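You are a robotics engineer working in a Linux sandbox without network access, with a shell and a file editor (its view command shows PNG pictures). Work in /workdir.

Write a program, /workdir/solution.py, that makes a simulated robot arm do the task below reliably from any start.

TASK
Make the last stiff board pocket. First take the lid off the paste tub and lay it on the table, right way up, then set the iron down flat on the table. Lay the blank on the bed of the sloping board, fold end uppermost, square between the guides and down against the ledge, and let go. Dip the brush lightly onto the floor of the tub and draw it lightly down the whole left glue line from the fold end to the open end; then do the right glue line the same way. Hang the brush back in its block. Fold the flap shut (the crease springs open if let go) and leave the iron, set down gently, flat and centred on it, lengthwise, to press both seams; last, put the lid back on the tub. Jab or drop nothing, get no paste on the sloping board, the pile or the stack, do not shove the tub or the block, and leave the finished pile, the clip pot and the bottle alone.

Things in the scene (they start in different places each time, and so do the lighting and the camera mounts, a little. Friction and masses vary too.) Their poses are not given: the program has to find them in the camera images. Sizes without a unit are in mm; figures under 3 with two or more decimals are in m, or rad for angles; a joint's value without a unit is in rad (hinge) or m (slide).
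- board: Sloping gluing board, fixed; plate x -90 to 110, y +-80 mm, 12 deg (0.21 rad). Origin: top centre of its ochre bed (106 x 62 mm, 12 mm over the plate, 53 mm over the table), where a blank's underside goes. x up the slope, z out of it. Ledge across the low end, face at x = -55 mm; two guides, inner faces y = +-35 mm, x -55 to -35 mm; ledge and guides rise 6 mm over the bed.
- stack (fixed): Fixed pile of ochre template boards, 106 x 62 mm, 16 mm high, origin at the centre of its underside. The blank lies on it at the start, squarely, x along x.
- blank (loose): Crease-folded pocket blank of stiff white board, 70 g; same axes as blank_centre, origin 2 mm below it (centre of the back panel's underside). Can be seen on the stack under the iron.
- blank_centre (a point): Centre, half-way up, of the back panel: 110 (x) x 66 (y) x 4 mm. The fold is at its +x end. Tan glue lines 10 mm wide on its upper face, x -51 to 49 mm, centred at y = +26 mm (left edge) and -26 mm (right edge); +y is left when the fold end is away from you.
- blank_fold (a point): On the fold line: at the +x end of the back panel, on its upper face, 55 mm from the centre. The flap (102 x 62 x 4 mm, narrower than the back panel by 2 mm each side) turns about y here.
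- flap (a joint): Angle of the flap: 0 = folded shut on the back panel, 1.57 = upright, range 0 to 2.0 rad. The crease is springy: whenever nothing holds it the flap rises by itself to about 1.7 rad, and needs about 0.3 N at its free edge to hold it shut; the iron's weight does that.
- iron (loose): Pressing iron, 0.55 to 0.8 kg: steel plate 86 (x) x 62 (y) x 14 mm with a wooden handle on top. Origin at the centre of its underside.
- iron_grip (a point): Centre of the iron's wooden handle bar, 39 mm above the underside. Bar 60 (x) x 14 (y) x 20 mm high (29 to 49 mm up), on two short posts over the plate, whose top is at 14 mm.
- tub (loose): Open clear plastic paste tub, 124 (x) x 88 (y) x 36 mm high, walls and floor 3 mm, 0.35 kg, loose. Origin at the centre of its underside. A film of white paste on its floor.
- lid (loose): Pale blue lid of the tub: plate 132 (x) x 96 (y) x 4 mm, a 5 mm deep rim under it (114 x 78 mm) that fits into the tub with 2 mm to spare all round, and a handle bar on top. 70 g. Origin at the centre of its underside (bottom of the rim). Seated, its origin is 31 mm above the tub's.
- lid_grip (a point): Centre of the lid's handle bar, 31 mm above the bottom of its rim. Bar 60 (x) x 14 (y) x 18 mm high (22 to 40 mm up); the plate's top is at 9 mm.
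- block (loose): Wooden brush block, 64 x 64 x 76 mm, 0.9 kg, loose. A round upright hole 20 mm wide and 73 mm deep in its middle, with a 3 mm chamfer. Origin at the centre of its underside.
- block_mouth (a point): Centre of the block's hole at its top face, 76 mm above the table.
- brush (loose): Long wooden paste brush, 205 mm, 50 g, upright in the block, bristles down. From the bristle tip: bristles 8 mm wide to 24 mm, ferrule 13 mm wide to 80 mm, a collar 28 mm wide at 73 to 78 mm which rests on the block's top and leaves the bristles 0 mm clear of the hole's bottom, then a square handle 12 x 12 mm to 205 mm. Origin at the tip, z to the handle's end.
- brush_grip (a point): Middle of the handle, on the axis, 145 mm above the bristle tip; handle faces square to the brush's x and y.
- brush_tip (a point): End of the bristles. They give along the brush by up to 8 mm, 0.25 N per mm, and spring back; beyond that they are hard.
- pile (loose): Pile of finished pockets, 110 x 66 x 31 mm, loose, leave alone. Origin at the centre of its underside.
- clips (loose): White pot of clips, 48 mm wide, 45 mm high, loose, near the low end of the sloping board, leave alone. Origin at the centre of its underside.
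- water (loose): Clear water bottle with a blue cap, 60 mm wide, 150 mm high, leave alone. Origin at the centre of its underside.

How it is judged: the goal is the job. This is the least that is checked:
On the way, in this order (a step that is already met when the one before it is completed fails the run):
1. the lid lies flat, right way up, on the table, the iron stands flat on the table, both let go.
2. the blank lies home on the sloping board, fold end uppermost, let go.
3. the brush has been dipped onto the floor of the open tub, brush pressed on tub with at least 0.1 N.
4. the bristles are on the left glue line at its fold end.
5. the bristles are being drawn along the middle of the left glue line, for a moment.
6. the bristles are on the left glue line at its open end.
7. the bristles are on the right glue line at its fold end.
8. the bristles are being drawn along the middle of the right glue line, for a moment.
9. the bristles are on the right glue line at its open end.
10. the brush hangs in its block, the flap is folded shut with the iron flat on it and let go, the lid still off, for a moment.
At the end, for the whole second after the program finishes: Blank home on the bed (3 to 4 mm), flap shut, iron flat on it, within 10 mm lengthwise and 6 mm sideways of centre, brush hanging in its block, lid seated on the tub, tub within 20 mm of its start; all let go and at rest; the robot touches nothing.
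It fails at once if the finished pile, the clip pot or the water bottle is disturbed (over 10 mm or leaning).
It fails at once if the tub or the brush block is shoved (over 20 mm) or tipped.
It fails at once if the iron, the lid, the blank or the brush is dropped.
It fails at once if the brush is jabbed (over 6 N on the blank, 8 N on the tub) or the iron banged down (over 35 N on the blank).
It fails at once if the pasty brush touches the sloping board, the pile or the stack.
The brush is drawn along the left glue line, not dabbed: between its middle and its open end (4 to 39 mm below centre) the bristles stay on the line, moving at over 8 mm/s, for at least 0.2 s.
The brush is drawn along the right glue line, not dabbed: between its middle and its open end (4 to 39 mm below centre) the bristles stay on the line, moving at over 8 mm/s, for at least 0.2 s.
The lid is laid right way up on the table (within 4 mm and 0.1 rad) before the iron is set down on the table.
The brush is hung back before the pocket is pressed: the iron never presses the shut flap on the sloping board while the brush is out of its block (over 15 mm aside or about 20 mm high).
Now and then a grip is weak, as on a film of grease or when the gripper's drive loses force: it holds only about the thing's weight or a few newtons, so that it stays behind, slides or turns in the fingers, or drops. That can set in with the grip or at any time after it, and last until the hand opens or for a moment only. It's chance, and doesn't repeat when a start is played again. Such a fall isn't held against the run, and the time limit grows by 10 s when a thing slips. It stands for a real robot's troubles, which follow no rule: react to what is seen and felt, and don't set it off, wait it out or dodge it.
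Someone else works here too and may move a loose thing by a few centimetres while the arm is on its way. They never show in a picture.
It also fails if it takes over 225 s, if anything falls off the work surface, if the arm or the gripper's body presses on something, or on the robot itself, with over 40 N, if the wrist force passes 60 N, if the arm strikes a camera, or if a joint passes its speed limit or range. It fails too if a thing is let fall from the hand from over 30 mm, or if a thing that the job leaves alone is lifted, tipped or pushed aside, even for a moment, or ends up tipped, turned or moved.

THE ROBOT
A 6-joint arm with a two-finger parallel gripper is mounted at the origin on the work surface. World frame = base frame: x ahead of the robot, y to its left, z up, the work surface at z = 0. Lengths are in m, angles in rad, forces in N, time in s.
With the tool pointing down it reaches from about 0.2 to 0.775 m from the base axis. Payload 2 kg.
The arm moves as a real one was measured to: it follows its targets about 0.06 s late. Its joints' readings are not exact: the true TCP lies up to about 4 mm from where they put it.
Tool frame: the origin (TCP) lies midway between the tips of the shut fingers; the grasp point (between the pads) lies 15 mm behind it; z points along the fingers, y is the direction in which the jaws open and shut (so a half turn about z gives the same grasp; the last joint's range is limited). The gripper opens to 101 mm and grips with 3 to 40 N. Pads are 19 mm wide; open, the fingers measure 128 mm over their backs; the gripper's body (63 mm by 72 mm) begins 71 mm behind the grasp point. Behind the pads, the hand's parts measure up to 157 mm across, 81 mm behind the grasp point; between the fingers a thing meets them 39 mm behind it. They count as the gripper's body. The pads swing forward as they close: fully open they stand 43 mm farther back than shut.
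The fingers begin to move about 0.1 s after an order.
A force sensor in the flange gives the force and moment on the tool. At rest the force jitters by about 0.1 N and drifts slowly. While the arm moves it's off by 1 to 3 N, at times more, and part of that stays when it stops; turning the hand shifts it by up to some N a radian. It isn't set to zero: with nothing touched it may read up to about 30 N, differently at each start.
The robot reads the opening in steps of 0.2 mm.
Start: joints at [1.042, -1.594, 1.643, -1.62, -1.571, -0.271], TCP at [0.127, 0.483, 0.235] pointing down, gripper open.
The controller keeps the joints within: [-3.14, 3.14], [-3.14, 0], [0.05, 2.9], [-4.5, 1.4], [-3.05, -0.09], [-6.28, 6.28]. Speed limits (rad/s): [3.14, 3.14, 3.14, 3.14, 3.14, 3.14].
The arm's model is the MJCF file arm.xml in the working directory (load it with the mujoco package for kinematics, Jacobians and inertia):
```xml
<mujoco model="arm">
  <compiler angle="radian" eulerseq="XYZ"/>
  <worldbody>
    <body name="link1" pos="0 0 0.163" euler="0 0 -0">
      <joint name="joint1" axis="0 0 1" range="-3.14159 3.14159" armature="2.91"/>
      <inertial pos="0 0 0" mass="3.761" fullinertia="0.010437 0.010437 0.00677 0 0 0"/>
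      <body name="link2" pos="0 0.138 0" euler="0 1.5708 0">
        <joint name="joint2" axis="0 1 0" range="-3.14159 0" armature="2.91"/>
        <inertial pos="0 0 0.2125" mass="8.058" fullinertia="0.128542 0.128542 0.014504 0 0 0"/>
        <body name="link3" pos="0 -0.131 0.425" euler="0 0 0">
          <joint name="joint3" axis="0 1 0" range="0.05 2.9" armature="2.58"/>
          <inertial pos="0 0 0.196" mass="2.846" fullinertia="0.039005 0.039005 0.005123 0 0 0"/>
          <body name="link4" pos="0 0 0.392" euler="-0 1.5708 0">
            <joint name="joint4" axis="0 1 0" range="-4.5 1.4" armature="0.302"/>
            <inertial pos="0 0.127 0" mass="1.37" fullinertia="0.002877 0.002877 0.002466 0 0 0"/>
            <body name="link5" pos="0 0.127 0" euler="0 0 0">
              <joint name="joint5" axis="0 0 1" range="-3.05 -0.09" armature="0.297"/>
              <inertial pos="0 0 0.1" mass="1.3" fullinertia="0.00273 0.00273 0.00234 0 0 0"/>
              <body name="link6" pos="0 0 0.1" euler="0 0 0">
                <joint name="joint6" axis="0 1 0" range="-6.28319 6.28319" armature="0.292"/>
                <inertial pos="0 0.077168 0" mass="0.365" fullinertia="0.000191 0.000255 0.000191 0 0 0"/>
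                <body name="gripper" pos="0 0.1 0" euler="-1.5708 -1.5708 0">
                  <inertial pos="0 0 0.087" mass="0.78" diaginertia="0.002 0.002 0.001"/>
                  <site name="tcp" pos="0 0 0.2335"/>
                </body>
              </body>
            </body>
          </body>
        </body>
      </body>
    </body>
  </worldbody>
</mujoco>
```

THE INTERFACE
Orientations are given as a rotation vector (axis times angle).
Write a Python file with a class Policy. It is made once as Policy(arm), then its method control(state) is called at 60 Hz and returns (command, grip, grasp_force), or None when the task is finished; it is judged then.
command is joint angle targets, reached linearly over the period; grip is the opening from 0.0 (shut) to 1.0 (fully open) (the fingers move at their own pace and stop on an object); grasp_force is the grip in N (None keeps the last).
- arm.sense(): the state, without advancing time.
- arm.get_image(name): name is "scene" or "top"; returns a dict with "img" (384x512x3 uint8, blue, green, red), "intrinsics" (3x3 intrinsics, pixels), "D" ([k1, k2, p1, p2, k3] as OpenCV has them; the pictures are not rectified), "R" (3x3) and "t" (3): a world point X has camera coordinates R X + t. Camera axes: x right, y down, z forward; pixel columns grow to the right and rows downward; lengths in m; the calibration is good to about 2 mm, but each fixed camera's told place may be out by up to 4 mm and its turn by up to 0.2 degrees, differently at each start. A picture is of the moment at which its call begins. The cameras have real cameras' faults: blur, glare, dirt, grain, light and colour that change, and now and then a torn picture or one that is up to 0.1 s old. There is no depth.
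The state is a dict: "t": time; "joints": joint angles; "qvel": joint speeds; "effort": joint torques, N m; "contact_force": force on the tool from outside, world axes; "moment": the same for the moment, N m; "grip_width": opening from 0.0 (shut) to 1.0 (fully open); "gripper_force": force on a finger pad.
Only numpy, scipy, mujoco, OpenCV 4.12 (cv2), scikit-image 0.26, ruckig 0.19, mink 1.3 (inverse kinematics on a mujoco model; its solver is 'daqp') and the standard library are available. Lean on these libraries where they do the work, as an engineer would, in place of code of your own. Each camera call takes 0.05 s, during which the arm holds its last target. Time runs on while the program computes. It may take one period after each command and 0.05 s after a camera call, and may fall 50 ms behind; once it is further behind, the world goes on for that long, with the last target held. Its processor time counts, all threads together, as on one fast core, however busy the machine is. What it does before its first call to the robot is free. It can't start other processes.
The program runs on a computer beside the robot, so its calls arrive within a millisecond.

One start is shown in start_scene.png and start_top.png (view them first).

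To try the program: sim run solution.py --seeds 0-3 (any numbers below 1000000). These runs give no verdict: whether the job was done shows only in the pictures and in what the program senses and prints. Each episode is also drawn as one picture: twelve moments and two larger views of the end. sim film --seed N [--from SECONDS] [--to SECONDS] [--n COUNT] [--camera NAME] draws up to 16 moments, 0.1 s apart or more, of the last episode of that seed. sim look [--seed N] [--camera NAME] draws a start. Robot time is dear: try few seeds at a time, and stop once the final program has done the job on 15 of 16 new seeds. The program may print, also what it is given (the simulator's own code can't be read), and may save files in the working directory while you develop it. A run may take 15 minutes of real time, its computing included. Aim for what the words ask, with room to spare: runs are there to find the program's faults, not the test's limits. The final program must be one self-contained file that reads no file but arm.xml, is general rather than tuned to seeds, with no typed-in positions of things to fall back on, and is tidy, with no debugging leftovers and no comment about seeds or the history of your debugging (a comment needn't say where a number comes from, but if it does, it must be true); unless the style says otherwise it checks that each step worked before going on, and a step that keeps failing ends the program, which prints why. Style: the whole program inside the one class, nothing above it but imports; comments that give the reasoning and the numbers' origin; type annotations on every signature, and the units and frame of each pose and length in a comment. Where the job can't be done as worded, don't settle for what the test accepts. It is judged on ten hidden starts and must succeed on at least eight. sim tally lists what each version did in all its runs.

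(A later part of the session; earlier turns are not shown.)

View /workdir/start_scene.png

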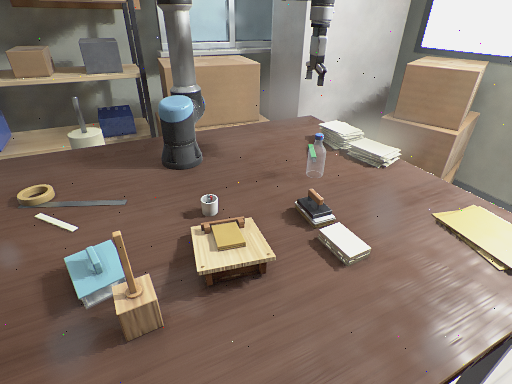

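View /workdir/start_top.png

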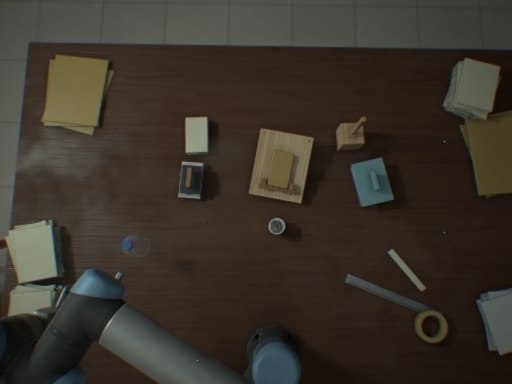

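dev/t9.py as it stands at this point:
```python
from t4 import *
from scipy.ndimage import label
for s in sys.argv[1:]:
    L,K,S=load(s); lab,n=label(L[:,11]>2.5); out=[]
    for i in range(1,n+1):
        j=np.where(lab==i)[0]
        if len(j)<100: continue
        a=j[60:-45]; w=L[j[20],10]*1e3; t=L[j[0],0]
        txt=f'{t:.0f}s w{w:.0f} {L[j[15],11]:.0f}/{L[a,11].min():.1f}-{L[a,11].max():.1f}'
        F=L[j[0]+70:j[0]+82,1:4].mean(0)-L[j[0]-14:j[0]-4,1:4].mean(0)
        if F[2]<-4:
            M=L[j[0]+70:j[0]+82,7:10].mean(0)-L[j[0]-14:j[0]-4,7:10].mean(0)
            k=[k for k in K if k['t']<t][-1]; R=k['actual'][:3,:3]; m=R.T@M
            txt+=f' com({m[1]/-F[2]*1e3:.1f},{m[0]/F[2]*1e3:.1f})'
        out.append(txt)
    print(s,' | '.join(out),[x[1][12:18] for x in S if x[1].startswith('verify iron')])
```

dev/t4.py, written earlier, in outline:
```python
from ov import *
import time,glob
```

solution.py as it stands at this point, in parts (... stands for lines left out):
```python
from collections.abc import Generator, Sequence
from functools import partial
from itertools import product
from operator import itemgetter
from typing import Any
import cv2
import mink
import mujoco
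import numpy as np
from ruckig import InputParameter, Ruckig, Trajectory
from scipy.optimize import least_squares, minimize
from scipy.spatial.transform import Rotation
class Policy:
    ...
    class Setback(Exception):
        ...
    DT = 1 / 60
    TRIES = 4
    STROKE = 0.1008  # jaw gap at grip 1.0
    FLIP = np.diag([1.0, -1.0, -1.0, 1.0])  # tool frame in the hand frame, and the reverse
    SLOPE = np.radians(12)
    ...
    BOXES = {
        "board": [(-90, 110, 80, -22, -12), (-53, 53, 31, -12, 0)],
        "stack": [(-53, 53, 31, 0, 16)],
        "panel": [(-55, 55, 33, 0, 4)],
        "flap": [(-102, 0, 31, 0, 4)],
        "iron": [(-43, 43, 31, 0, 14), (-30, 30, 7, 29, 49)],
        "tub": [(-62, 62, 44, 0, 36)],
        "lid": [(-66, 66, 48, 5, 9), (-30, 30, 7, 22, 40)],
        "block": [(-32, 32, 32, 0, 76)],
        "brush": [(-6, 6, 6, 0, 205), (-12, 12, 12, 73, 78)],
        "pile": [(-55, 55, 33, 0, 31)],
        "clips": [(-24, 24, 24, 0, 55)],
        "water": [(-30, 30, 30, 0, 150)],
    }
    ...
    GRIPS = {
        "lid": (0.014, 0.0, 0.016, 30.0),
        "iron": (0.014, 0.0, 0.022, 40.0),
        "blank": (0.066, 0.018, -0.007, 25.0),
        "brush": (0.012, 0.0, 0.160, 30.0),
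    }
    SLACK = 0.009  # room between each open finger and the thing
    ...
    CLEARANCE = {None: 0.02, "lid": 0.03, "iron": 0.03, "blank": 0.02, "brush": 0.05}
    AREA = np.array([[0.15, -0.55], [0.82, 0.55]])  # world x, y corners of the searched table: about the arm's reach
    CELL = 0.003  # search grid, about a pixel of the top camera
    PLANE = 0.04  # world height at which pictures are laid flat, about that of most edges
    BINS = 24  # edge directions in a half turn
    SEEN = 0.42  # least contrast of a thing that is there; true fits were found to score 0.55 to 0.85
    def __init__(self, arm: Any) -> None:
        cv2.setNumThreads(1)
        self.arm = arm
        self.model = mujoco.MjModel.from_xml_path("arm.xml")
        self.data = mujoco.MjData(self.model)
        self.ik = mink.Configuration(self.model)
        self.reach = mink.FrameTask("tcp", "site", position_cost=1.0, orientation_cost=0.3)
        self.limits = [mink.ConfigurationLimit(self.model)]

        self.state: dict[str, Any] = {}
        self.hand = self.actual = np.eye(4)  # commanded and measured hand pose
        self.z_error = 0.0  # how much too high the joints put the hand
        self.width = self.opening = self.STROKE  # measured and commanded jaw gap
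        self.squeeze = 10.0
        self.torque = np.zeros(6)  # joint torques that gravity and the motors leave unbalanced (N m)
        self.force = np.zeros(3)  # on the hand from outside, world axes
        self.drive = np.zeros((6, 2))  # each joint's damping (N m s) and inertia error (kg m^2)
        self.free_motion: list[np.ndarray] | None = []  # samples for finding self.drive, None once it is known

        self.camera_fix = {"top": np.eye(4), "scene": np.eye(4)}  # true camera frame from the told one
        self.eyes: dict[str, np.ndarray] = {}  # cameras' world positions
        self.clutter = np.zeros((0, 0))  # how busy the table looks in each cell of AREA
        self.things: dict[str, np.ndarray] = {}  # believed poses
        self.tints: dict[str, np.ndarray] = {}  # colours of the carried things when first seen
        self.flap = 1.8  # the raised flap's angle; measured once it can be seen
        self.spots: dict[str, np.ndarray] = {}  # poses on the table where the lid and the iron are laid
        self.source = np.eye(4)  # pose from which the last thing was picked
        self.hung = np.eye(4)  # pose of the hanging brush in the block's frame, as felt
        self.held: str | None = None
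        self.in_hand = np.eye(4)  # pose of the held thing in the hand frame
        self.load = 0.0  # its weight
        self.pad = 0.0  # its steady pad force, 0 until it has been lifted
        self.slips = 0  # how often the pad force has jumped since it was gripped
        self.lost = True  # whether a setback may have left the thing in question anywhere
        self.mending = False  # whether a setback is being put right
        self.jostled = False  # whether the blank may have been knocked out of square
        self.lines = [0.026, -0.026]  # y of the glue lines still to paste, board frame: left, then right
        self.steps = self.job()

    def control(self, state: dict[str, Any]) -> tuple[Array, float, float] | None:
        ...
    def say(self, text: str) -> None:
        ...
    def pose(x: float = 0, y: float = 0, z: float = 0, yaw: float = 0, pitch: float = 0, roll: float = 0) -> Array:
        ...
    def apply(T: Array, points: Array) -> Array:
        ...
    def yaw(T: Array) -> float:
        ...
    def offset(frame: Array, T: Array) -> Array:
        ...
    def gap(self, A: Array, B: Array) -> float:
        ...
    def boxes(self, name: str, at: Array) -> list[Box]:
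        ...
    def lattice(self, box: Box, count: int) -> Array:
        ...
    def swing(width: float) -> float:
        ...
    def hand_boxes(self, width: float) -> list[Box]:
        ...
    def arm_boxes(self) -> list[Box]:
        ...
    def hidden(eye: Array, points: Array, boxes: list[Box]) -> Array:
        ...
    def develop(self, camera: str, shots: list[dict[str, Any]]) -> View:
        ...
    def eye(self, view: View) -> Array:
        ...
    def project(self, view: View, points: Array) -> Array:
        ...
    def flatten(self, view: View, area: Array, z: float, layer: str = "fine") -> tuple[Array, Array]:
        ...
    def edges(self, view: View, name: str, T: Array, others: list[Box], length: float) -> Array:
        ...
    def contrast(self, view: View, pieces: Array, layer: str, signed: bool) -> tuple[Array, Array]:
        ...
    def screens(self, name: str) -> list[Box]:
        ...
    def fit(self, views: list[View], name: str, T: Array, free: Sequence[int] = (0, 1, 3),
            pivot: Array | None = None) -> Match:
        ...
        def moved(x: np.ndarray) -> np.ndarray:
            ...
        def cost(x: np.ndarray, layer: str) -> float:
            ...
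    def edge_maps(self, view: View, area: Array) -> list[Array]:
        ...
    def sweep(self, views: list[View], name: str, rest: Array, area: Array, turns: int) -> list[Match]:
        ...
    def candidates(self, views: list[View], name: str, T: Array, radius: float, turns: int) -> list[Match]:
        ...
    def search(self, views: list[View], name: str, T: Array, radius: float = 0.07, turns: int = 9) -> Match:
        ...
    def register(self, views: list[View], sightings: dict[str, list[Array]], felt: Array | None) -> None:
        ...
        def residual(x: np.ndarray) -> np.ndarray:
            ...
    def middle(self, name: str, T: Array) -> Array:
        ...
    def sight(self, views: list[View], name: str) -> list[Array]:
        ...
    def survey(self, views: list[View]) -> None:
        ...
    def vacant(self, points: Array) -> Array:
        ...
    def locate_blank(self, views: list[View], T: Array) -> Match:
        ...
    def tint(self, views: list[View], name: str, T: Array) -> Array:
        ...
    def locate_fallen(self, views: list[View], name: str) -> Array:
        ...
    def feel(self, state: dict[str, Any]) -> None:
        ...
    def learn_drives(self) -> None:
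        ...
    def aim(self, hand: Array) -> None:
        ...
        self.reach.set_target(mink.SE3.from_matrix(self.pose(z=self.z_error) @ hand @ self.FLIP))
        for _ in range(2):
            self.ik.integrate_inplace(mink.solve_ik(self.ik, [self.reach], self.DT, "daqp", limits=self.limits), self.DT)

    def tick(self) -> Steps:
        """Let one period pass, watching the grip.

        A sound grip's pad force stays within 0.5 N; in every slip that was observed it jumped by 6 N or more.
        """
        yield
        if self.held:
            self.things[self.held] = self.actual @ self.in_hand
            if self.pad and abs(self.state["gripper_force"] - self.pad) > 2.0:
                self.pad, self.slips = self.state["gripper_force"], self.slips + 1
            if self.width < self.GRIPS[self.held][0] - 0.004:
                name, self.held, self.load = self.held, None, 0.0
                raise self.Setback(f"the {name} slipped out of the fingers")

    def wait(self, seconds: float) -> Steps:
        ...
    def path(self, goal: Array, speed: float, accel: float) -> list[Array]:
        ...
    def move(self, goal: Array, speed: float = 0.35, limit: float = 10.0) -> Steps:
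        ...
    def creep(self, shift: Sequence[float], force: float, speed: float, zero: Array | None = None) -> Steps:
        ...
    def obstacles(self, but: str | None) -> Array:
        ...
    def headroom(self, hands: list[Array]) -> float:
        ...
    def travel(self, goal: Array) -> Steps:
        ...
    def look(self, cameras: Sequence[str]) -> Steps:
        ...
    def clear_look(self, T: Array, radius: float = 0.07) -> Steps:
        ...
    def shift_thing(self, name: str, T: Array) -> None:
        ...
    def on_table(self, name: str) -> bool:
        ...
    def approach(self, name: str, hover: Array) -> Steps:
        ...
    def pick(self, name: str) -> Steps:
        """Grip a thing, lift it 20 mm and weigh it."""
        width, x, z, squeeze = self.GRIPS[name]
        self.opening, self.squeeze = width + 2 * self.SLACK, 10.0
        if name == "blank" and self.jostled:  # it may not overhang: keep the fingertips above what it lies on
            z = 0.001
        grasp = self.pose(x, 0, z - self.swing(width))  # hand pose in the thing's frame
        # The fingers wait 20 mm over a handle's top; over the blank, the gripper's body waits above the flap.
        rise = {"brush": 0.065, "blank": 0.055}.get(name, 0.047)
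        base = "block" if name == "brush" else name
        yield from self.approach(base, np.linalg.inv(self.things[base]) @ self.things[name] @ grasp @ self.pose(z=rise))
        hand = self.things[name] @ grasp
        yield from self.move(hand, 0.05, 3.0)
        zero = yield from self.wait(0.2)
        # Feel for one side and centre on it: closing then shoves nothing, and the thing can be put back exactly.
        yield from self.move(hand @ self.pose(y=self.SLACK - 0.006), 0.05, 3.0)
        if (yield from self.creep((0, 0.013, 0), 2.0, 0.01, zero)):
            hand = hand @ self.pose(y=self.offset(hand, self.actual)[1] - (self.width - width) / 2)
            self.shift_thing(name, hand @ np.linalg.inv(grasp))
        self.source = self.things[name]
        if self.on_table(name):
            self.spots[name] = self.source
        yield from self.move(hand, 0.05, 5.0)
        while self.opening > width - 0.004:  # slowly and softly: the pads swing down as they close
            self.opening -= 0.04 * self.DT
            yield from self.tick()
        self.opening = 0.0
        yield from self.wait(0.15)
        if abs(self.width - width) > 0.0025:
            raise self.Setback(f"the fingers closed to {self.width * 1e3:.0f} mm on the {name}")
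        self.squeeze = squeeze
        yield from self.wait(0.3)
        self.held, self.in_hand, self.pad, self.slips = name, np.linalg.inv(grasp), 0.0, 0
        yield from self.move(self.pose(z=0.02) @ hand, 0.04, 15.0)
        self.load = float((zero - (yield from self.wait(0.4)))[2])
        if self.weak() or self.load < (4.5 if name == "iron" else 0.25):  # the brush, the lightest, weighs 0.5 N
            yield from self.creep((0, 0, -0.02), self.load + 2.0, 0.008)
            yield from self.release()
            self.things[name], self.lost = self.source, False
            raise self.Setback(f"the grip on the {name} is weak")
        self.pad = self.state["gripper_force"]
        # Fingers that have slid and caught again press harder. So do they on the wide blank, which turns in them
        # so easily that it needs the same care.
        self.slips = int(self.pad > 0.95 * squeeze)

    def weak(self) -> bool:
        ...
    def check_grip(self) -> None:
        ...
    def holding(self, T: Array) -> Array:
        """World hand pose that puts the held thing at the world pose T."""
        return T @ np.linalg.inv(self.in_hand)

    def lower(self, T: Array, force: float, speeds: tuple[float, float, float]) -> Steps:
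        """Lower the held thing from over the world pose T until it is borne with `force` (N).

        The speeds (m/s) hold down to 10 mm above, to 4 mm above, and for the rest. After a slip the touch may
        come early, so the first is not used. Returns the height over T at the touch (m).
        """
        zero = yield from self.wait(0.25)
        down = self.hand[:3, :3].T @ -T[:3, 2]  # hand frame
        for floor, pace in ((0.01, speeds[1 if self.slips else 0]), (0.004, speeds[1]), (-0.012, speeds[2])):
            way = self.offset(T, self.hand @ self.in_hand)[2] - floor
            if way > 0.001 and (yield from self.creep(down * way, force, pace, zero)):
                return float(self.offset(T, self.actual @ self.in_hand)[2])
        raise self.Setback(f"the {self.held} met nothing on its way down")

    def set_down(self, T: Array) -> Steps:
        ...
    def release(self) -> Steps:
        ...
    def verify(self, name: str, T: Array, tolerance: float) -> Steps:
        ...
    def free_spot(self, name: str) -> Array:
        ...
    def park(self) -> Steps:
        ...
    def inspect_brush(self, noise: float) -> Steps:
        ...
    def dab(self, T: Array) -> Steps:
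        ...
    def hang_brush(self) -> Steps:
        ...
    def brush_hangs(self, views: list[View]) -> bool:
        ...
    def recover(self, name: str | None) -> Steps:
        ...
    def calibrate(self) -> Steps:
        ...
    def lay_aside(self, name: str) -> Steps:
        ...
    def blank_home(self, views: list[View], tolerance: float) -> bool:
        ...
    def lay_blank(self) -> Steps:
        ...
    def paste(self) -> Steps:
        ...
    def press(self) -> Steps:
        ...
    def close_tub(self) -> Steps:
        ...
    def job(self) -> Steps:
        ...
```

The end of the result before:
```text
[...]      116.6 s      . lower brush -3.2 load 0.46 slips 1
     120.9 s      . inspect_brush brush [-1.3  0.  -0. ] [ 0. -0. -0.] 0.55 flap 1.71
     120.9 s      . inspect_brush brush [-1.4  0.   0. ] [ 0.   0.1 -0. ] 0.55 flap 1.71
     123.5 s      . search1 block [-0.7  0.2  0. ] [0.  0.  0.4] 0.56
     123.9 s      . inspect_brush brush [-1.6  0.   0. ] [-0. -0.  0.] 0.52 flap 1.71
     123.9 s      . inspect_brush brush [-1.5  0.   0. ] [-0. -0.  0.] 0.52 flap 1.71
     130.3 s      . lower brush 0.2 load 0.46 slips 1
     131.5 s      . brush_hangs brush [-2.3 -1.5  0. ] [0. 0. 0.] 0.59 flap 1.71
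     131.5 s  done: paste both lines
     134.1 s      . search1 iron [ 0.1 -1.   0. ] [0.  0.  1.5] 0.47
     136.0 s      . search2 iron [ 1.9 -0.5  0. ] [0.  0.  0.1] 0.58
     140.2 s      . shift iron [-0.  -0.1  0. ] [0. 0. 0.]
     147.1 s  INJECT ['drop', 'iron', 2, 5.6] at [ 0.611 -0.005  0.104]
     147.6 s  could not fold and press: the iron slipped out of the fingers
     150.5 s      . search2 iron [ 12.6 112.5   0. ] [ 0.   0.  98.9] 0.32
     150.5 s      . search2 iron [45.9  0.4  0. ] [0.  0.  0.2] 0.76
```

```bash
cd /workdir/dev && ls logs; python3 t9.py 4 6 7 8 9 10 11 12 13 14 15 18 19 20 21 22 2>&1 | sed 's/ com([^)]*)//g'
```

```text
s10.part
s10.pkl
s11.part
s11.pkl
s12.part
s12.pkl
s13.part
s13.pkl
s14.part
s14.pkl
s15.part
s15.pkl
s16.part
s16.pkl
s17.part
s17.pkl
s18.part
s18.pkl
s19.part
s19.pkl
s20.part
s20.pkl
s21.part
s21.pkl
s22.part
s22.pkl
s3.part
s3.pkl
s4.part
s4.pkl
s5.part
s5.pkl
s6.part
s6.pkl
s7.part
s7.pkl
s8.part
s8.pkl
s9.part
s9.pkl
4 18s w13 26/25.9-25.9 | 32s w13 34/34.9-35.1 | 49s w65 25/28.4-28.9 | 68s w11 26/25.7-25.9 | 123s w13 34/34.9-35.0 | 140s w13 25/25.9-25.9 ['[-1.5 ', '[-4.1 ']
6 19s w13 26/25.8-25.9 | 33s w13 34/35.0-35.1 | 50s w65 25/28.4-28.8 | 68s w11 26/25.7-25.9 | 123s w13 34/34.7-41.4 | 140s w13 25/25.9-25.9 ['[ 1.2 ', '[3.8 0']
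7 18s w13 26/25.8-25.9 | 33s w13 34/35.0-35.1 | 49s w65 25/28.4-28.9 | 69s w11 26/25.7-25.9 | 124s w13 34/35.1-35.2 | 141s w13 25/25.9-25.9 ['[-1.4 ', '[-1.9 ']
8 20s w13 26/25.8-25.9 | 34s w13 34/34.9-35.0 | 51s w65 25/28.4-28.8 | 69s w11 26/25.7-25.9 | 124s w13 34/35.0-35.1 | 141s w13 25/25.9-25.9 ['[-0.3 ', '[0.2 0']
9 18s w13 26/25.8-25.9 | 33s w13 34/34.8-34.9 | 49s w65 25/28.4-28.9 | 74s w65 15/16.7-32.7 | 93s w11 26/25.7-25.9 | 147s w13 34/35.0-35.1 | 163s w13 25/25.9-25.9 ['[0.3 0', '[1.4 0']
10 19s w13 26/25.9-25.9 | 34s w13 34/35.0-35.0 | 51s w65 25/28.4-28.8 | 69s w11 26/25.7-25.9 | 124s w13 34/35.0-35.1 | 141s w13 25/25.9-25.9 ['[-0.2 ', '[-0.9 ']
11 20s w13 26/25.8-25.8 | 34s w13 34/35.0-35.1 | 51s w65 25/28.4-28.8 | 70s w11 26/22.8-23.1 | 125s w13 34/35.1-35.2 | 142s w13 25/25.9-25.9 ['[ 0.2 ', '[0.2 1']
12 18s w13 26/17.4-25.9 | 33s w13 34/34.8-34.9 | 49s w65 25/28.4-28.9 | 68s w11 26/25.7-25.9 | 123s w13 35/28.2-28.2 | 137s w13 34/35.0-35.1 | 154s w13 25/25.9-25.9 ['[0.3 0', '[-6.1 ']
13 19s w14 7/4.1-5.1 | 35s w13 26/25.8-25.9 | 50s w13 34/34.5-34.6 | 66s w65 25/28.4-28.8 | 85s w11 26/3.9-35.6 | 111s w11 26/25.7-25.9 | 165s w11 26/25.7-25.9 | 203s w13 34/35.0-35.1 | 220s w13 25/25.8-25.9 ['[0.1 0', '[-1.1 ']
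14 19s w13 26/25.9-25.9 | 34s w13 34/34.9-35.0 | 50s w65 25/28.4-28.8 | 82s w11 26/23.8-24.1 | 137s w13 34/34.9-35.0 | 154s w13 25/25.9-25.9 ['[1.2 1', '[ 1.2 ']
15 19s w13 26/25.8-25.9 | 33s w13 34/34.9-35.0 | 50s w65 25/28.4-28.9 | 69s w11 26/25.7-25.9 | 124s w13 34/35.0-35.1 | 141s w13 25/25.9-25.9 ['[ 3.4 ', '[ 3.1 ']
18 18s w13 26/26.0-26.0 | 31s w13 42/40.3-40.4 | 47s w65 25/28.3-28.9 | 64s w11 30/29.2-29.3 | 124s w13 36/35.0-35.1 | 140s w13 26/25.9-25.9 | 155s w13 31/30.2-30.2 | 169s w13 26/25.9-25.9 ['[0.1 1']
19 19s w13 26/25.9-25.9 | 32s w13 34/34.8-34.9 | 57s w65 25/28.4-28.4 | 74s w65 24/28.3-28.8 | 90s w11 26/25.7-25.9 | 147s w13 34/34.9-35.0 | 161s w13 25/25.9-25.9 ['[ 1.6 ', '[-1.9 ']
20 19s w13 26/25.9-26.0 | 32s w13 42/40.3-40.4 | 49s w65 25/28.4-28.4 | 66s w65 24/19.8-28.3 | 82s w11 30/29.3-29.5 | 139s w13 34/35.0-35.1 | 156s w13 26/25.9-27.2 ['[0.5 0', '[1.1 0']
21 19s w13 26/26.0-26.0 | 32s w13 42/40.5-40.6 | 50s w65 25/28.4-28.8 | 69s w11 29/28.8-28.8 | 79s w11 29/28.6-28.8 | 141s w13 35/35.0-35.1 | 163s w13 41/39.0-39.1 | 182s w13 36/35.0-35.1 | 204s w13 26/25.9-25.9 ['[-0.1 ', '[-1.6 ', '[-0.5 ']
22 19s w13 26/25.9-26.0 | 32s w13 40/38.2-38.4 | 49s w65 25/28.4-28.4 | 65s w65 24/28.3-29.0 | 81s w11 29/28.7-28.9 | 139s w13 36/35.1-35.1 | 152s w13 36/35.1-35.2 | 168s w13 26/25.8-25.9 | 183s w13 26/25.9-25.9 ['[0.3 0', '[ 2.8 ']
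```

```bash
cd /workdir/dev && cat > t13.py <<'E'
from t4 import *
from scipy.ndimage import label
np.set_printoptions(linewidth=250,precision=1)
for s in sys.argv[1:]:
    L,K,S=load(s); lab,n=label(L[:,11]>2.5)
    for i in range(1,n+1):
        j=np.where(lab==i)[0]
        if len(j)<60: continue
        print(s,f'{L[j[0],0]:4.0f} w{L[j[20],10]*1e3:.0f}',' '.join('%4.1f'%x for x in L[j[0]:j[0]+110:4,11]))
E
python3 t13.py 18 20 21 22 13 12 9
```

```text
18   18 w13  5.8  9.4  9.4 26.3 26.4 26.4 26.4 26.4 26.1 26.0 26.0 26.0 26.0 26.0 26.0 26.0 26.0 26.0 26.0 26.0 26.0 26.0 26.0 26.0 26.0 26.0 26.0 26.0
18   31 w13  6.2  9.1  9.1 42.3 42.2 42.3 42.2 42.3 41.9 40.4 40.4 40.4 40.4 40.4 40.4 40.4 40.4 40.4 40.4 40.4 40.4 40.4 40.4 40.4 40.4 40.3 40.3 40.4
18   47 w65  5.3 10.3 10.3 24.6 24.7 24.7 24.7 24.7 25.5 28.3 28.3 28.3 28.3 28.3 28.3 28.3 28.3 28.3 28.3 28.3 28.3 28.3 28.3 28.3 28.3 28.3 28.3 28.3
18   64 w11  6.1  9.7  9.7 29.5 29.5 29.5 29.5 29.5 29.2 29.2 29.2 29.2 29.2 29.2 29.2 29.2 29.2 29.2 29.2 29.2 29.2 29.2 29.2 29.2 29.2 29.2 29.2 29.2
18  124 w13  6.3  8.8  8.8 35.6 35.6 35.6 35.6 35.6 34.9 35.0 35.0 35.0 35.0 35.0 35.0 35.0 35.0 35.0 35.0 35.0 35.0 35.0 35.0 35.0 35.0 35.0 35.0 35.0
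18  140 w13  5.7  8.7  8.7 26.3 26.3 26.3 26.3 26.3 25.8 25.9 25.9 25.9 25.9 25.9 25.9 25.9 25.9 25.9 25.9 25.9 25.9 25.9 25.9 25.9 25.9 25.9 25.9 25.9
18  155 w13  8.0  8.4  8.4 30.9 30.9 30.9 30.9 30.9 30.7 30.2 30.2 30.2 30.2 30.2 30.2 30.2 30.2 30.2 30.2 30.2 30.2 30.2 30.2 30.2 30.2 30.2 30.2 30.2
18  169 w13  5.7  8.7  8.7 26.3 26.3 26.3 26.3 26.3 25.8 25.9 25.9 25.9 25.9 25.9 25.9 25.9 25.9 25.9 25.9 25.9 25.9 25.9 25.9 25.9 25.9 25.9 25.9 25.9
20   19 w13  5.7  9.4  9.4 26.3 26.4 26.4 26.4 26.4 26.1 26.0 26.0 26.0 26.0 26.0 26.0 26.0 26.0 26.0 26.0 26.0 26.0 26.0 26.0 26.0 26.0 26.0 26.0 26.0
20   32 w13  6.3  9.3  9.3 42.3 42.3 42.3 42.3 42.3 41.9 40.4 40.4 40.4 40.4 40.4 40.4 40.4 40.4 40.4 40.4 40.4 40.4 40.4 40.4 40.4 40.4 40.3 40.3 40.3
20   49 w65  6.1 10.3 10.3 24.9 24.9 24.9 24.9 24.9 25.9 28.3 28.4 28.4 28.4 28.4 28.4 28.4 28.4 28.4 28.4 28.4 28.4 28.4 28.4 28.4 28.4 28.4 28.4 28.4
20   66 w65  5.3 10.0 10.0 24.2 24.3 24.3 24.3 24.3 25.2 28.3 28.3 28.3 28.3 28.3 28.3 28.3 28.3 28.3 28.3 28.3 28.3 28.3 28.3 28.3 28.3 28.3 28.3 28.3
20   82 w11  7.2  9.4  9.4 29.8 29.7 29.7 29.7 29.7 29.5 29.4 29.4 29.4 29.4 29.4 29.4 29.4 29.4 29.4 29.4 29.4 29.4 29.4 29.4 29.4 29.4 29.4 29.4 29.4
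20  139 w13  6.1  8.5  8.5 33.9 33.9 33.9 33.9 33.9 34.2 35.0 35.0 35.0 35.1 35.1 35.1 35.1 35.1 35.1 35.1 35.1 35.1 35.1 35.1 35.1 35.1 35.1 35.1 35.1
20  156 w13  5.8  8.6  8.6 25.7 25.7 25.7 25.7 25.7 25.8 25.8 25.8 25.8 25.9 25.9 25.9 25.9 25.9 25.9 25.9 25.9 25.9 25.9 25.9 25.9 25.9 25.9 25.9 25.9
21   19 w13  5.9  9.3  9.3 26.3 26.4 26.4 26.4 26.4 26.1 26.0 26.0 26.0 26.0 26.0 26.0 26.0 26.0 26.0 26.0 26.0 26.0 26.0 26.0 26.0 26.0 26.0 26.0 26.0
21   32 w13  6.5  9.2  9.2 42.3 42.2 42.2 42.2 42.2 41.9 40.5 40.5 40.5 40.5 40.5 40.5 40.5 40.6 40.6 40.5 40.5 40.5 40.5 40.5 40.5 40.5 40.5 40.5 40.5
21   50 w65  6.1 10.3 10.3 25.0 25.0 25.0 25.1 25.1 26.0 28.3 28.3 28.3 28.3 28.4 28.4 28.4 28.4 28.4 28.4 28.4 28.4 28.4 28.4 28.4 28.4 28.4 28.4 28.4
21   69 w11  5.9 10.2 10.1 29.2 29.1 29.1 29.1 29.1 28.8 28.8 28.8 28.8 28.8 28.8 28.8 28.8 28.8 28.8 28.8 28.8 28.8 28.8 28.8 28.8 28.8 28.8 28.8  0.0
21   79 w11  5.8 10.5 10.4 29.0 28.9 28.9 28.9 28.9 28.6 28.6 28.6 28.6 28.6 28.6 28.6 28.6 28.6 28.6 28.6 28.6 28.6 28.6 28.6 28.6 28.6 28.6 28.6 28.6
21  141 w13  6.1  8.8  8.8 35.4 35.5 35.5 35.5 35.5 34.7 35.0 35.0 35.0 35.0 35.0 35.0 35.0 35.0 35.0 35.0 35.0 35.0 35.0 35.0 35.0 35.0 35.0 35.0 35.0
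21  163 w13  6.3  9.4  9.4 40.9 40.8 40.8 40.8 40.8 40.5 39.1 39.1 39.1 39.1 39.1 39.1 39.1 39.1 39.1 39.1 39.1 39.1 39.1 39.1 39.1 39.1 39.0 39.0 39.0
21  182 w13  6.1  9.0  9.0 36.4 36.3 36.3 36.3 36.3 35.7 35.0 35.0 35.0 35.0 35.0 35.0 35.0 35.0 35.0 35.0 35.0 35.0 35.0 35.0 35.0 35.0 35.0 35.0 35.0
21  204 w13  5.7  8.6  8.6 25.7 25.8 25.8 25.8 25.8 25.9 25.8 25.8 25.8 25.8 25.9 25.8 25.9 25.9 25.9 25.9 25.9 25.9 25.9 25.9 25.9 25.9 25.9 25.9 25.9
22   19 w13  5.8  9.3  9.3 26.4 26.4 26.4 26.4 26.4 26.0 25.9 26.0 26.0 26.0 26.0 26.0 26.0 26.0 26.0 26.0 26.0 26.0 26.0 26.0 26.0 26.0 25.9 25.9 26.0
22   32 w13  8.7  8.5  8.5 40.5 40.5 40.5 40.5 40.5 40.0 38.3 38.3 38.3 38.3 38.3 38.3 38.3 38.4 38.3 38.3 38.3 38.3 38.3 38.3 38.3 38.3 38.3 38.2 38.3
22   49 w65  6.1 10.4 10.4 25.1 25.1 25.1 25.1 25.1 26.1 28.3 28.4 28.4 28.4 28.4 28.4 28.4 28.4 28.4 28.4 28.4 28.4 28.4 28.4 28.4 28.4 28.4 28.4 28.4
22   65 w65  5.4 10.1 10.1 24.4 24.5 24.5 24.5 24.5 25.4 28.3 28.3 28.3 28.3 28.3 28.3 28.3 28.3 28.3 28.3 28.3 28.3 28.3 28.3 28.3 28.3 28.3 28.3 28.3
22   81 w11  6.0 10.1 10.1 29.2 29.1 29.1 29.1 29.1 28.8 28.8 28.8 28.8 28.8 28.8 28.8 28.8 28.8 28.8 28.8 28.8 28.8 28.8 28.8 28.8 28.8 28.8 28.8 28.8
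22  139 w13  7.0  8.8  8.8 36.0 35.9 35.9 35.9 35.9 35.3 35.0 35.1 35.1 35.1 35.1 35.1 35.1 35.1 35.1 35.1 35.1 35.1 35.1 35.1 35.1 35.1 35.1 35.1 35.1
22  152 w13  6.1  8.8  8.8 36.0 36.0 36.0 36.0 36.0 35.4 35.1 35.1 35.1 35.1 35.1 35.1 35.1 35.1 35.1 35.1 35.1 35.1 35.1 35.1 35.1 35.1 35.1 35.1 35.1
22  168 w13  5.8  8.5  8.5 25.7 25.7 25.7 25.7 25.7 25.8 25.8 25.8 25.8 25.8 25.8 25.8 25.8 25.9 25.9 25.9 25.9 25.9 25.9 25.9 25.9 25.9 25.9 25.9 25.9
22  183 w13  5.7  9.3  9.3 26.3 26.4 26.4 26.4 26.4 26.0 25.9 25.9 25.9 25.9 25.9 25.9 25.9 25.9 25.9 25.9 25.9 25.9 25.9 25.9 25.9 25.9 25.9 25.9 25.9
13   19 w14  6.0 25.7 25.7 26.0  5.9  4.7  4.5  4.3  3.9  4.1  4.1  4.1  4.1  4.1  4.0  4.1  4.1  4.1  4.1  4.1  4.1  4.1  4.1  4.1  4.1  4.1  4.2  4.4
13   35 w13  6.0 25.7 25.7 25.7 25.7 25.7 25.8 25.8 25.8 25.8 25.8 25.8 25.8 25.8 25.8 25.8 25.8 25.8 25.8 25.8 25.8 25.8 25.8 25.8 25.8 25.8 25.8 25.8
13   50 w13  4.8 28.5 33.7 33.7 33.7 33.7 33.7 34.5 34.5 34.5 34.5 34.5 34.5 34.5 34.6 34.6 34.5 34.5 34.5 34.5 34.5 34.5 34.5 34.5 34.5 34.5 34.6 34.6
13   66 w65  6.0 24.9 25.0 25.0 25.0 25.1 27.3 28.4 28.4 28.4 28.4 28.4 28.4 28.4 28.4 28.4 28.4 28.4 28.4 28.4 28.4 28.4 28.4 28.4 28.4 28.4 28.4 28.4
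13   85 w11  6.5 25.7 25.8 25.8 25.8 25.8 25.7 25.7 25.7 25.7 25.7 25.7 25.7 25.7 25.7 25.7 25.7 25.7 25.7 25.7 25.7 25.7 25.7 25.7 25.7 25.7 25.7 25.7
13  111 w11  6.1 25.8 25.8 25.8 25.8 25.8 25.7 25.7 25.7 25.7 25.7 25.7 25.7 25.7 25.7 25.7 25.7 25.7 25.7 25.7 25.7 25.7 25.7 25.7 25.7 25.7 25.7 25.7
13  165 w11  6.1 25.8 25.8 25.8 25.8 25.8 25.7 25.7 25.7 25.7 25.7 25.7 25.7 25.7 25.7 25.7 25.7 25.7 25.7 25.7 25.7 25.7 25.7 25.7 25.7 25.7 25.7 25.7
13  203 w13  6.3 33.7 33.7 33.7 33.7 33.7 34.8 35.0 35.0 35.0 35.0 35.0 35.0 35.0 35.0 35.0 35.0 35.0 35.0 35.0 35.0 35.0 35.1 35.0 35.0 35.0 35.0 35.0
13  220 w13  5.8 25.1 25.1 25.1 25.1 25.0 25.8 25.8 25.8 25.8 25.8 25.8 25.8 25.8 25.9 25.9 25.8 25.9 25.9 25.9 25.9 25.9 25.9 25.8 25.9 25.9 25.9 25.9
12   18 w13  6.3 25.6 25.6 25.6 25.6 25.6 25.8 25.8 25.8 25.8 25.8 25.8 25.8 25.8 25.8 25.8 25.8 25.8 25.8 25.8 25.8 25.8 25.8 25.8 25.8 25.9 20.2 17.6
12   33 w13  8.8 33.9 33.8 33.9 33.9 33.9 34.2 34.8 34.9 34.9 34.9 34.9 34.9 34.9 34.9 34.9 34.9 34.9 34.9 34.9 34.9 34.9 34.9 34.8 34.9 34.9 34.9 34.9
12   49 w65  6.5 24.6 24.7 24.7 24.7 24.7 27.0 28.4 28.4 28.4 28.4 28.4 28.4 28.4 28.4 28.4 28.4 28.4 28.4 28.4 28.4 28.4 28.4 28.4 28.4 28.4 28.4 28.4
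12   68 w11  6.1 25.7 25.8 25.8 25.8 25.8 25.7 25.7 25.7 25.7 25.7 25.7 25.7 25.7 25.7 25.7 25.7 25.7 25.7 25.7 25.7 25.7 25.7 25.7 25.7 25.7 25.7 25.7
12  123 w13  6.1 33.7 33.7 34.6 34.6 34.6 33.7 31.9 28.9 28.1 28.1 28.1 28.2 28.2 28.2 28.2 28.2 28.3 28.3 28.3 28.3 28.3 28.3 28.3 28.3 28.7 29.2 28.5
12  137 w13  6.6 33.7 33.6 33.6 33.6 33.6 34.8 35.0 35.0 35.0 35.0 35.0 35.0 35.0 35.1 35.1 35.1 35.1 35.1 35.1 35.1 35.1 35.1 35.1 35.0 35.0 35.0 35.0
12  154 w13  5.8 25.0 25.0 25.0 25.0 25.0 25.8 25.8 25.8 25.8 25.8 25.8 25.8 25.9 25.9 25.9 25.9 25.9 25.9 25.9 25.9 25.9 25.9 25.9 25.9 25.9 25.9 25.9
9   18 w13  5.8 25.8 25.8 25.8 25.8 25.8 25.8 25.8 25.8 25.8 25.8 25.8 25.8 25.9 25.9 25.9 25.9 25.9 25.8 25.9 25.9 25.9 25.8 25.8 25.8 25.9 25.9 25.9
9   33 w13  8.7 33.9 33.9 33.9 33.9 33.9 34.3 34.8 34.9 34.9 34.9 34.9 34.9 34.9 34.9 34.9 34.9 34.9 34.9 34.9 34.9 34.9 34.8 34.9 34.9 34.9 34.9 34.9
9   49 w65  6.1 25.1 25.2 25.2 25.2 25.2 27.4 28.4 28.4 28.4 28.4 28.4 28.4 28.4 28.4 28.4 28.4 28.4 28.4 28.4 28.4 28.4 28.4 28.4 28.4 28.4 28.4 28.4
9   74 w65  8.0 23.2 23.4 29.0 14.3 12.9 12.7 12.6 12.5 32.7 32.6 32.6 32.6 32.6 32.6 32.6 32.6 32.6 32.6 32.6 32.6 32.6 32.6 32.6 32.6 32.6 32.6 32.6
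9   93 w11  6.6 25.7 25.8 25.8 25.8 25.8 25.7 25.7 25.7 25.7 25.7 25.7 25.7 25.7 25.7 25.7 25.7 25.7 25.7 25.7 25.7 25.7 25.7 25.7 25.7 25.7 25.7 25.7
9  147 w13  6.6 34.0 33.9 33.9 33.9 33.9 34.7 35.0 35.0 35.0 35.0 35.0 35.0 35.0 35.1 35.1 35.1 35.1 35.1 35.1 35.1 35.1 35.1 35.0 35.0 35.0 35.0 35.0
9  163 w13  5.8 25.1 25.1 25.1 25.1 25.1 25.8 25.8 25.8 25.9 25.9 25.9 25.9 25.9 25.9 25.9 25.9 25.9 25.9 25.9 25.9 25.9 25.9 25.9 25.9 25.9 25.9 25.9
```

```bash
cd /workdir/dev && awk '/^seed [0-9]+: /{s=$2} /search[12] |verify|brush_hangs|locate_blank/{n=$4" "$5; v=($(NF-1)=="flap")?$(NF-2):$NF; print n, v, s}' all.log | sort -k1,2 -k3,3n | awk '{k=$1" "$2; if(k!=p){printf "\n%s:",k;c=0;p=k} if(c++<14) printf " %s(%s)",$3,$4}'
```

```text

blank [-2.1: 0.69(3:)
blank [-3.1: 0.67(5:)
block [: 0.64(3:) 0.71(5:)
brush_hangs brush: 0.57(21:) 0.57(7:) 0.59(14:) 0.59(21:) 0.60(4:) 0.62(13:) 0.62(17:) 0.62(18:) 0.62(9:) 0.63(13:) 0.63(14:) 0.63(19:) 0.63(6:) 0.64(11:)
iron [: 0.67(5:)
iron [-1.4: 0.73(3:)
iron [-1.6: 0.73(3:)
iron [-1.8: 0.74(5:)
iron [-4.7: 0.71(3:)
lid [: 0.78(3:) 0.81(3:) 0.81(3:) 0.82(5:)
lid [0.5: 0.74(5:)
locate_blank blank: 0.52(11:) 0.53(9:) 0.54(21:) 0.56(9:) 0.61(21:) 0.62(11:) 0.62(21:) 0.63(12:) 0.66(10:) 0.69(18:) 0.70(13:) 0.70(14:) 0.70(15:) 0.70(18:)
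search1 blank: 0.41(16:) 0.41(16:) 0.49(16:) 0.62(19:) 0.72(20:) 0.73(20:) 0.73(8:) 0.73(9:) 0.75(17:) 0.75(18:) 0.76(19:) 0.76(19:) 0.77(18:) 0.77(7:)
search1 block: 0.54(21:) 0.54(21:) 0.56(21:) 0.65(19:) 0.67(19:) 0.68(7:) 0.69(20:) 0.70(20:) 0.71(4:) 0.71(7:) 0.72(14:) 0.72(14:) 0.72(14:) 0.72(18:)
search1 iron: 0.31(21:) 0.46(22:) 0.47(21:) 0.50(21:) 0.52(21:) 0.56(21:) 0.60(16:) 0.62(12:) 0.62(6:) 0.62(7:) 0.64(17:) 0.65(13:) 0.66(12:) 0.66(12:)
search1 lid: 0.64(21:) 0.64(21:) 0.69(12:) 0.69(14:) 0.69(8:) 0.70(18:) 0.70(18:) 0.70(9:) 0.71(22:) 0.72(22:) 0.72(22:) 0.73(16:) 0.73(17:) 0.73(21:)
search1 panel: 0.58(21:) 0.59(17:) 0.61(18:) 0.62(19:) 0.62(22:) 0.63(20:)
search1 tub: 0.58(21:) 0.59(22:) 0.60(22:) 0.63(10:) 0.63(10:) 0.63(11:) 0.64(14:) 0.64(19:) 0.66(20:) 0.67(11:) 0.67(11:) 0.67(12:) 0.67(21:) 0.67(21:)
search2 blank: 0.40(16:) 0.40(16:) 0.40(16:) 0.40(20:) 0.41(22:) 0.43(18:) 0.46(18:) 0.47(18:) 0.51(16:) 0.52(16:) 0.52(9:) 0.52(9:) 0.53(16:) 0.53(16:)
search2 block: 0.64(21:) 0.72(14:) 0.73(18:) 0.75(17:)
search2 iron: 0.11(17:) 0.17(17:) 0.29(18:) 0.31(21:) 0.32(16:) 0.32(21:) 0.32(21:) 0.32(21:) 0.34(21:) 0.35(18:) 0.35(18:) 0.35(21:) 0.35(21:) 0.35(21:)
search2 lid: 0.24(22:) 0.34(18:) 0.35(18:) 0.40(17:) 0.40(17:) 0.74(22:) 0.77(16:) 0.78(13:) 0.78(13:) 0.79(21:)
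search2 panel: 0.40(11:) 0.51(9:) 0.51(9:) 0.56(21:) 0.56(21:) 0.57(12:) 0.59(11:) 0.62(10:) 0.63(15:) 0.63(6:) 0.64(4:) 0.64(7:) 0.65(13:) 0.66(14:)
search2 tub: 0.71(20:) 0.72(19:)
verify iron: 0.47(21:) 0.50(21:) 0.56(21:) 0.62(7:) 0.66(13:) 0.66(14:) 0.67(12:) 0.67(12:) 0.67(15:) 0.67(18:) 0.67(19:) 0.67(7:) 0.68(11:) 0.69(10:)
verify lid: 0.65(21:) 0.66(14:) 0.69(8:) 0.70(12:) 0.70(18:) 0.70(9:) 0.72(22:) 0.73(20:) 0.74(21:) 0.74(21:) 0.74(4:) 0.76(10:) 0.76(13:) 0.76(19:)
```

```bash
cd /workdir && python3 - <<'E'
s=open('solution.py').read()
def rep(a,b):
    global s
    assert s.count(a)==1,a
    s=s.replace(a,b)
rep('''        self.held, self.in_hand, self.pad, self.slips = name, np.linalg.inv(grasp), 0.0, 0
''','''        self.held, self.in_hand = name, np.linalg.inv(grasp)
        self.pad, self.slips = self.state["gripper_force"], 0
''')
rep('''        self.pad = self.state["gripper_force"]
        # Fingers that have slid and caught again press harder. So do they on the wide blank, which turns in them
        # so easily that it needs the same care.
        self.slips = int(self.pad > 0.95 * squeeze)
''','''        self.pad = self.state["gripper_force"]
''')
rep('''        A sound grip's pad force stays within 0.5 N; in every slip that was observed it jumped by 6 N or more.
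''','''        Sound grips on the handles were seen to settle by up to 3 N; in every slip the pad force jumped by over 5 N.
''')
rep('''            if self.pad and abs(self.state["gripper_force"] - self.pad) > 2.0:''','''            if abs(self.state["gripper_force"] - self.pad) > 4.0:''')
rep('''        self.pad = 0.0  # its steady pad force, 0 until it has been lifted''','''        self.pad = 0.0  # its last steady pad force''')
rep('''        The speeds (m/s) hold down to 10 mm above, to 4 mm above, and for the rest. After a slip the touch may
        come early, so the first is not used. Returns the height over T at the touch (m).
        """
''','''        The speeds (m/s) hold down to 10 mm above, to 4 mm above, and for the rest. The first is not used if the
        touch may come early: after a slip, or with the blank, which turns easily between the pads.
        Returns the height over T at the touch (m).
        """
        first = speeds[1] if self.slips or self.held == "blank" else speeds[0]
''')
rep('''((0.01, speeds[1 if self.slips else 0]), (0.004''','''((0.01, first), (0.004''')
open('solution.py','w').write(s)
E
python3 -m pyflakes solution.py 2>/dev/null; awk 'length>125' solution.py; grep -n "lambda\|seed\|debug" solution.py; python3 -c "
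import ast
t=ast.parse(open('solution.py').read())
print([type(n).__name__ for n in t.body])
for n in ast.walk(t):
    if isinstance(n,ast.FunctionDef):
        if n.returns is None or any(a.annotation is None and a.arg!='self' for a in n.args.args): print('unannotated',n.name)
        if not ast.get_docstring(n): print('nodoc',n.name)
"
sim run solution.py --seeds 100-103 2>&1 | tee dev/f1.txt
```

```text
['ImportFrom', 'ImportFrom', 'ImportFrom', 'ImportFrom', 'ImportFrom', 'Import', 'Import', 'Import', 'Import', 'ImportFrom', 'ImportFrom', 'ImportFrom', 'ClassDef']
nodoc __init__
nodoc say
nodoc moved
nodoc cost
nodoc residual
seed 100: ran (151.53 s, 4.75 s of it while the program computed)
  peaks (forces smoothed over 0.04 s; joint_speed as a share of its limit): {'wrist_N': 8.62, 'joint_speed': 0.57}
  printed:
      13.6 s  done: find the things
      26.3 s  done: lay the lid aside
      40.6 s  done: set the iron aside
      58.6 s  done: lay the blank on the bed
      70.1 s  could not paste both lines: the grip on the brush is weak
     121.0 s  done: paste both lines
     137.4 s  done: fold and press
     150.1 s  done: put the lid back
seed 101: ran (151.1 s, 4.77 s of it while the program computed)
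  peaks (forces smoothed over 0.04 s; joint_speed as a share of its limit): {'wrist_N': 9.72, 'joint_speed': 0.66}
  printed:
      13.5 s  done: find the things
      24.6 s  could not lay the lid aside: the grip on the lid is weak
      35.8 s  done: lay the lid aside
      50.2 s  done: set the iron aside
      67.8 s  done: lay the blank on the bed
     120.5 s  done: paste both lines
     136.8 s  done: fold and press
     149.7 s  done: put the lid back
seed 102: ran (143.62 s, 4.7 s of it while the program computed)
  peaks (forces smoothed over 0.04 s; joint_speed as a share of its limit): {'wrist_N': 10.11, 'joint_speed': 0.64}
  printed:
      13.2 s  done: find the things
      26.2 s  done: lay the lid aside
      41.0 s  done: set the iron aside
      61.0 s  done: lay the blank on the bed
     112.5 s  done: paste both lines
     129.1 s  done: fold and press
     142.2 s  done: put the lid back
seed 103: ran (148.82 s, 4.72 s of it while the program computed)
  peaks (forces smoothed over 0.04 s; joint_speed as a share of its limit): {'wrist_N': 10.62, 'joint_speed': 0.49}
  printed:
      13.8 s  done: find the things
      26.5 s  done: lay the lid aside
      35.4 s  could not set the iron aside: the grip on the iron is weak
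      48.1 s  done: set the iron aside
      65.9 s  done: lay the blank on the bed
     118.2 s  done: paste both lines
     134.6 s  done: fold and press
     147.4 s  done: put the lid back
seed 100 drawn, picture: /workdir/pics/film_93_100.png
seed 101 drawn, picture: /workdir/pics/film_93_101.png
seed 102 drawn, picture: /workdir/pics/film_93_102.png
seed 103 drawn, picture: /workdir/pics/film_93_103.png
4 run
```

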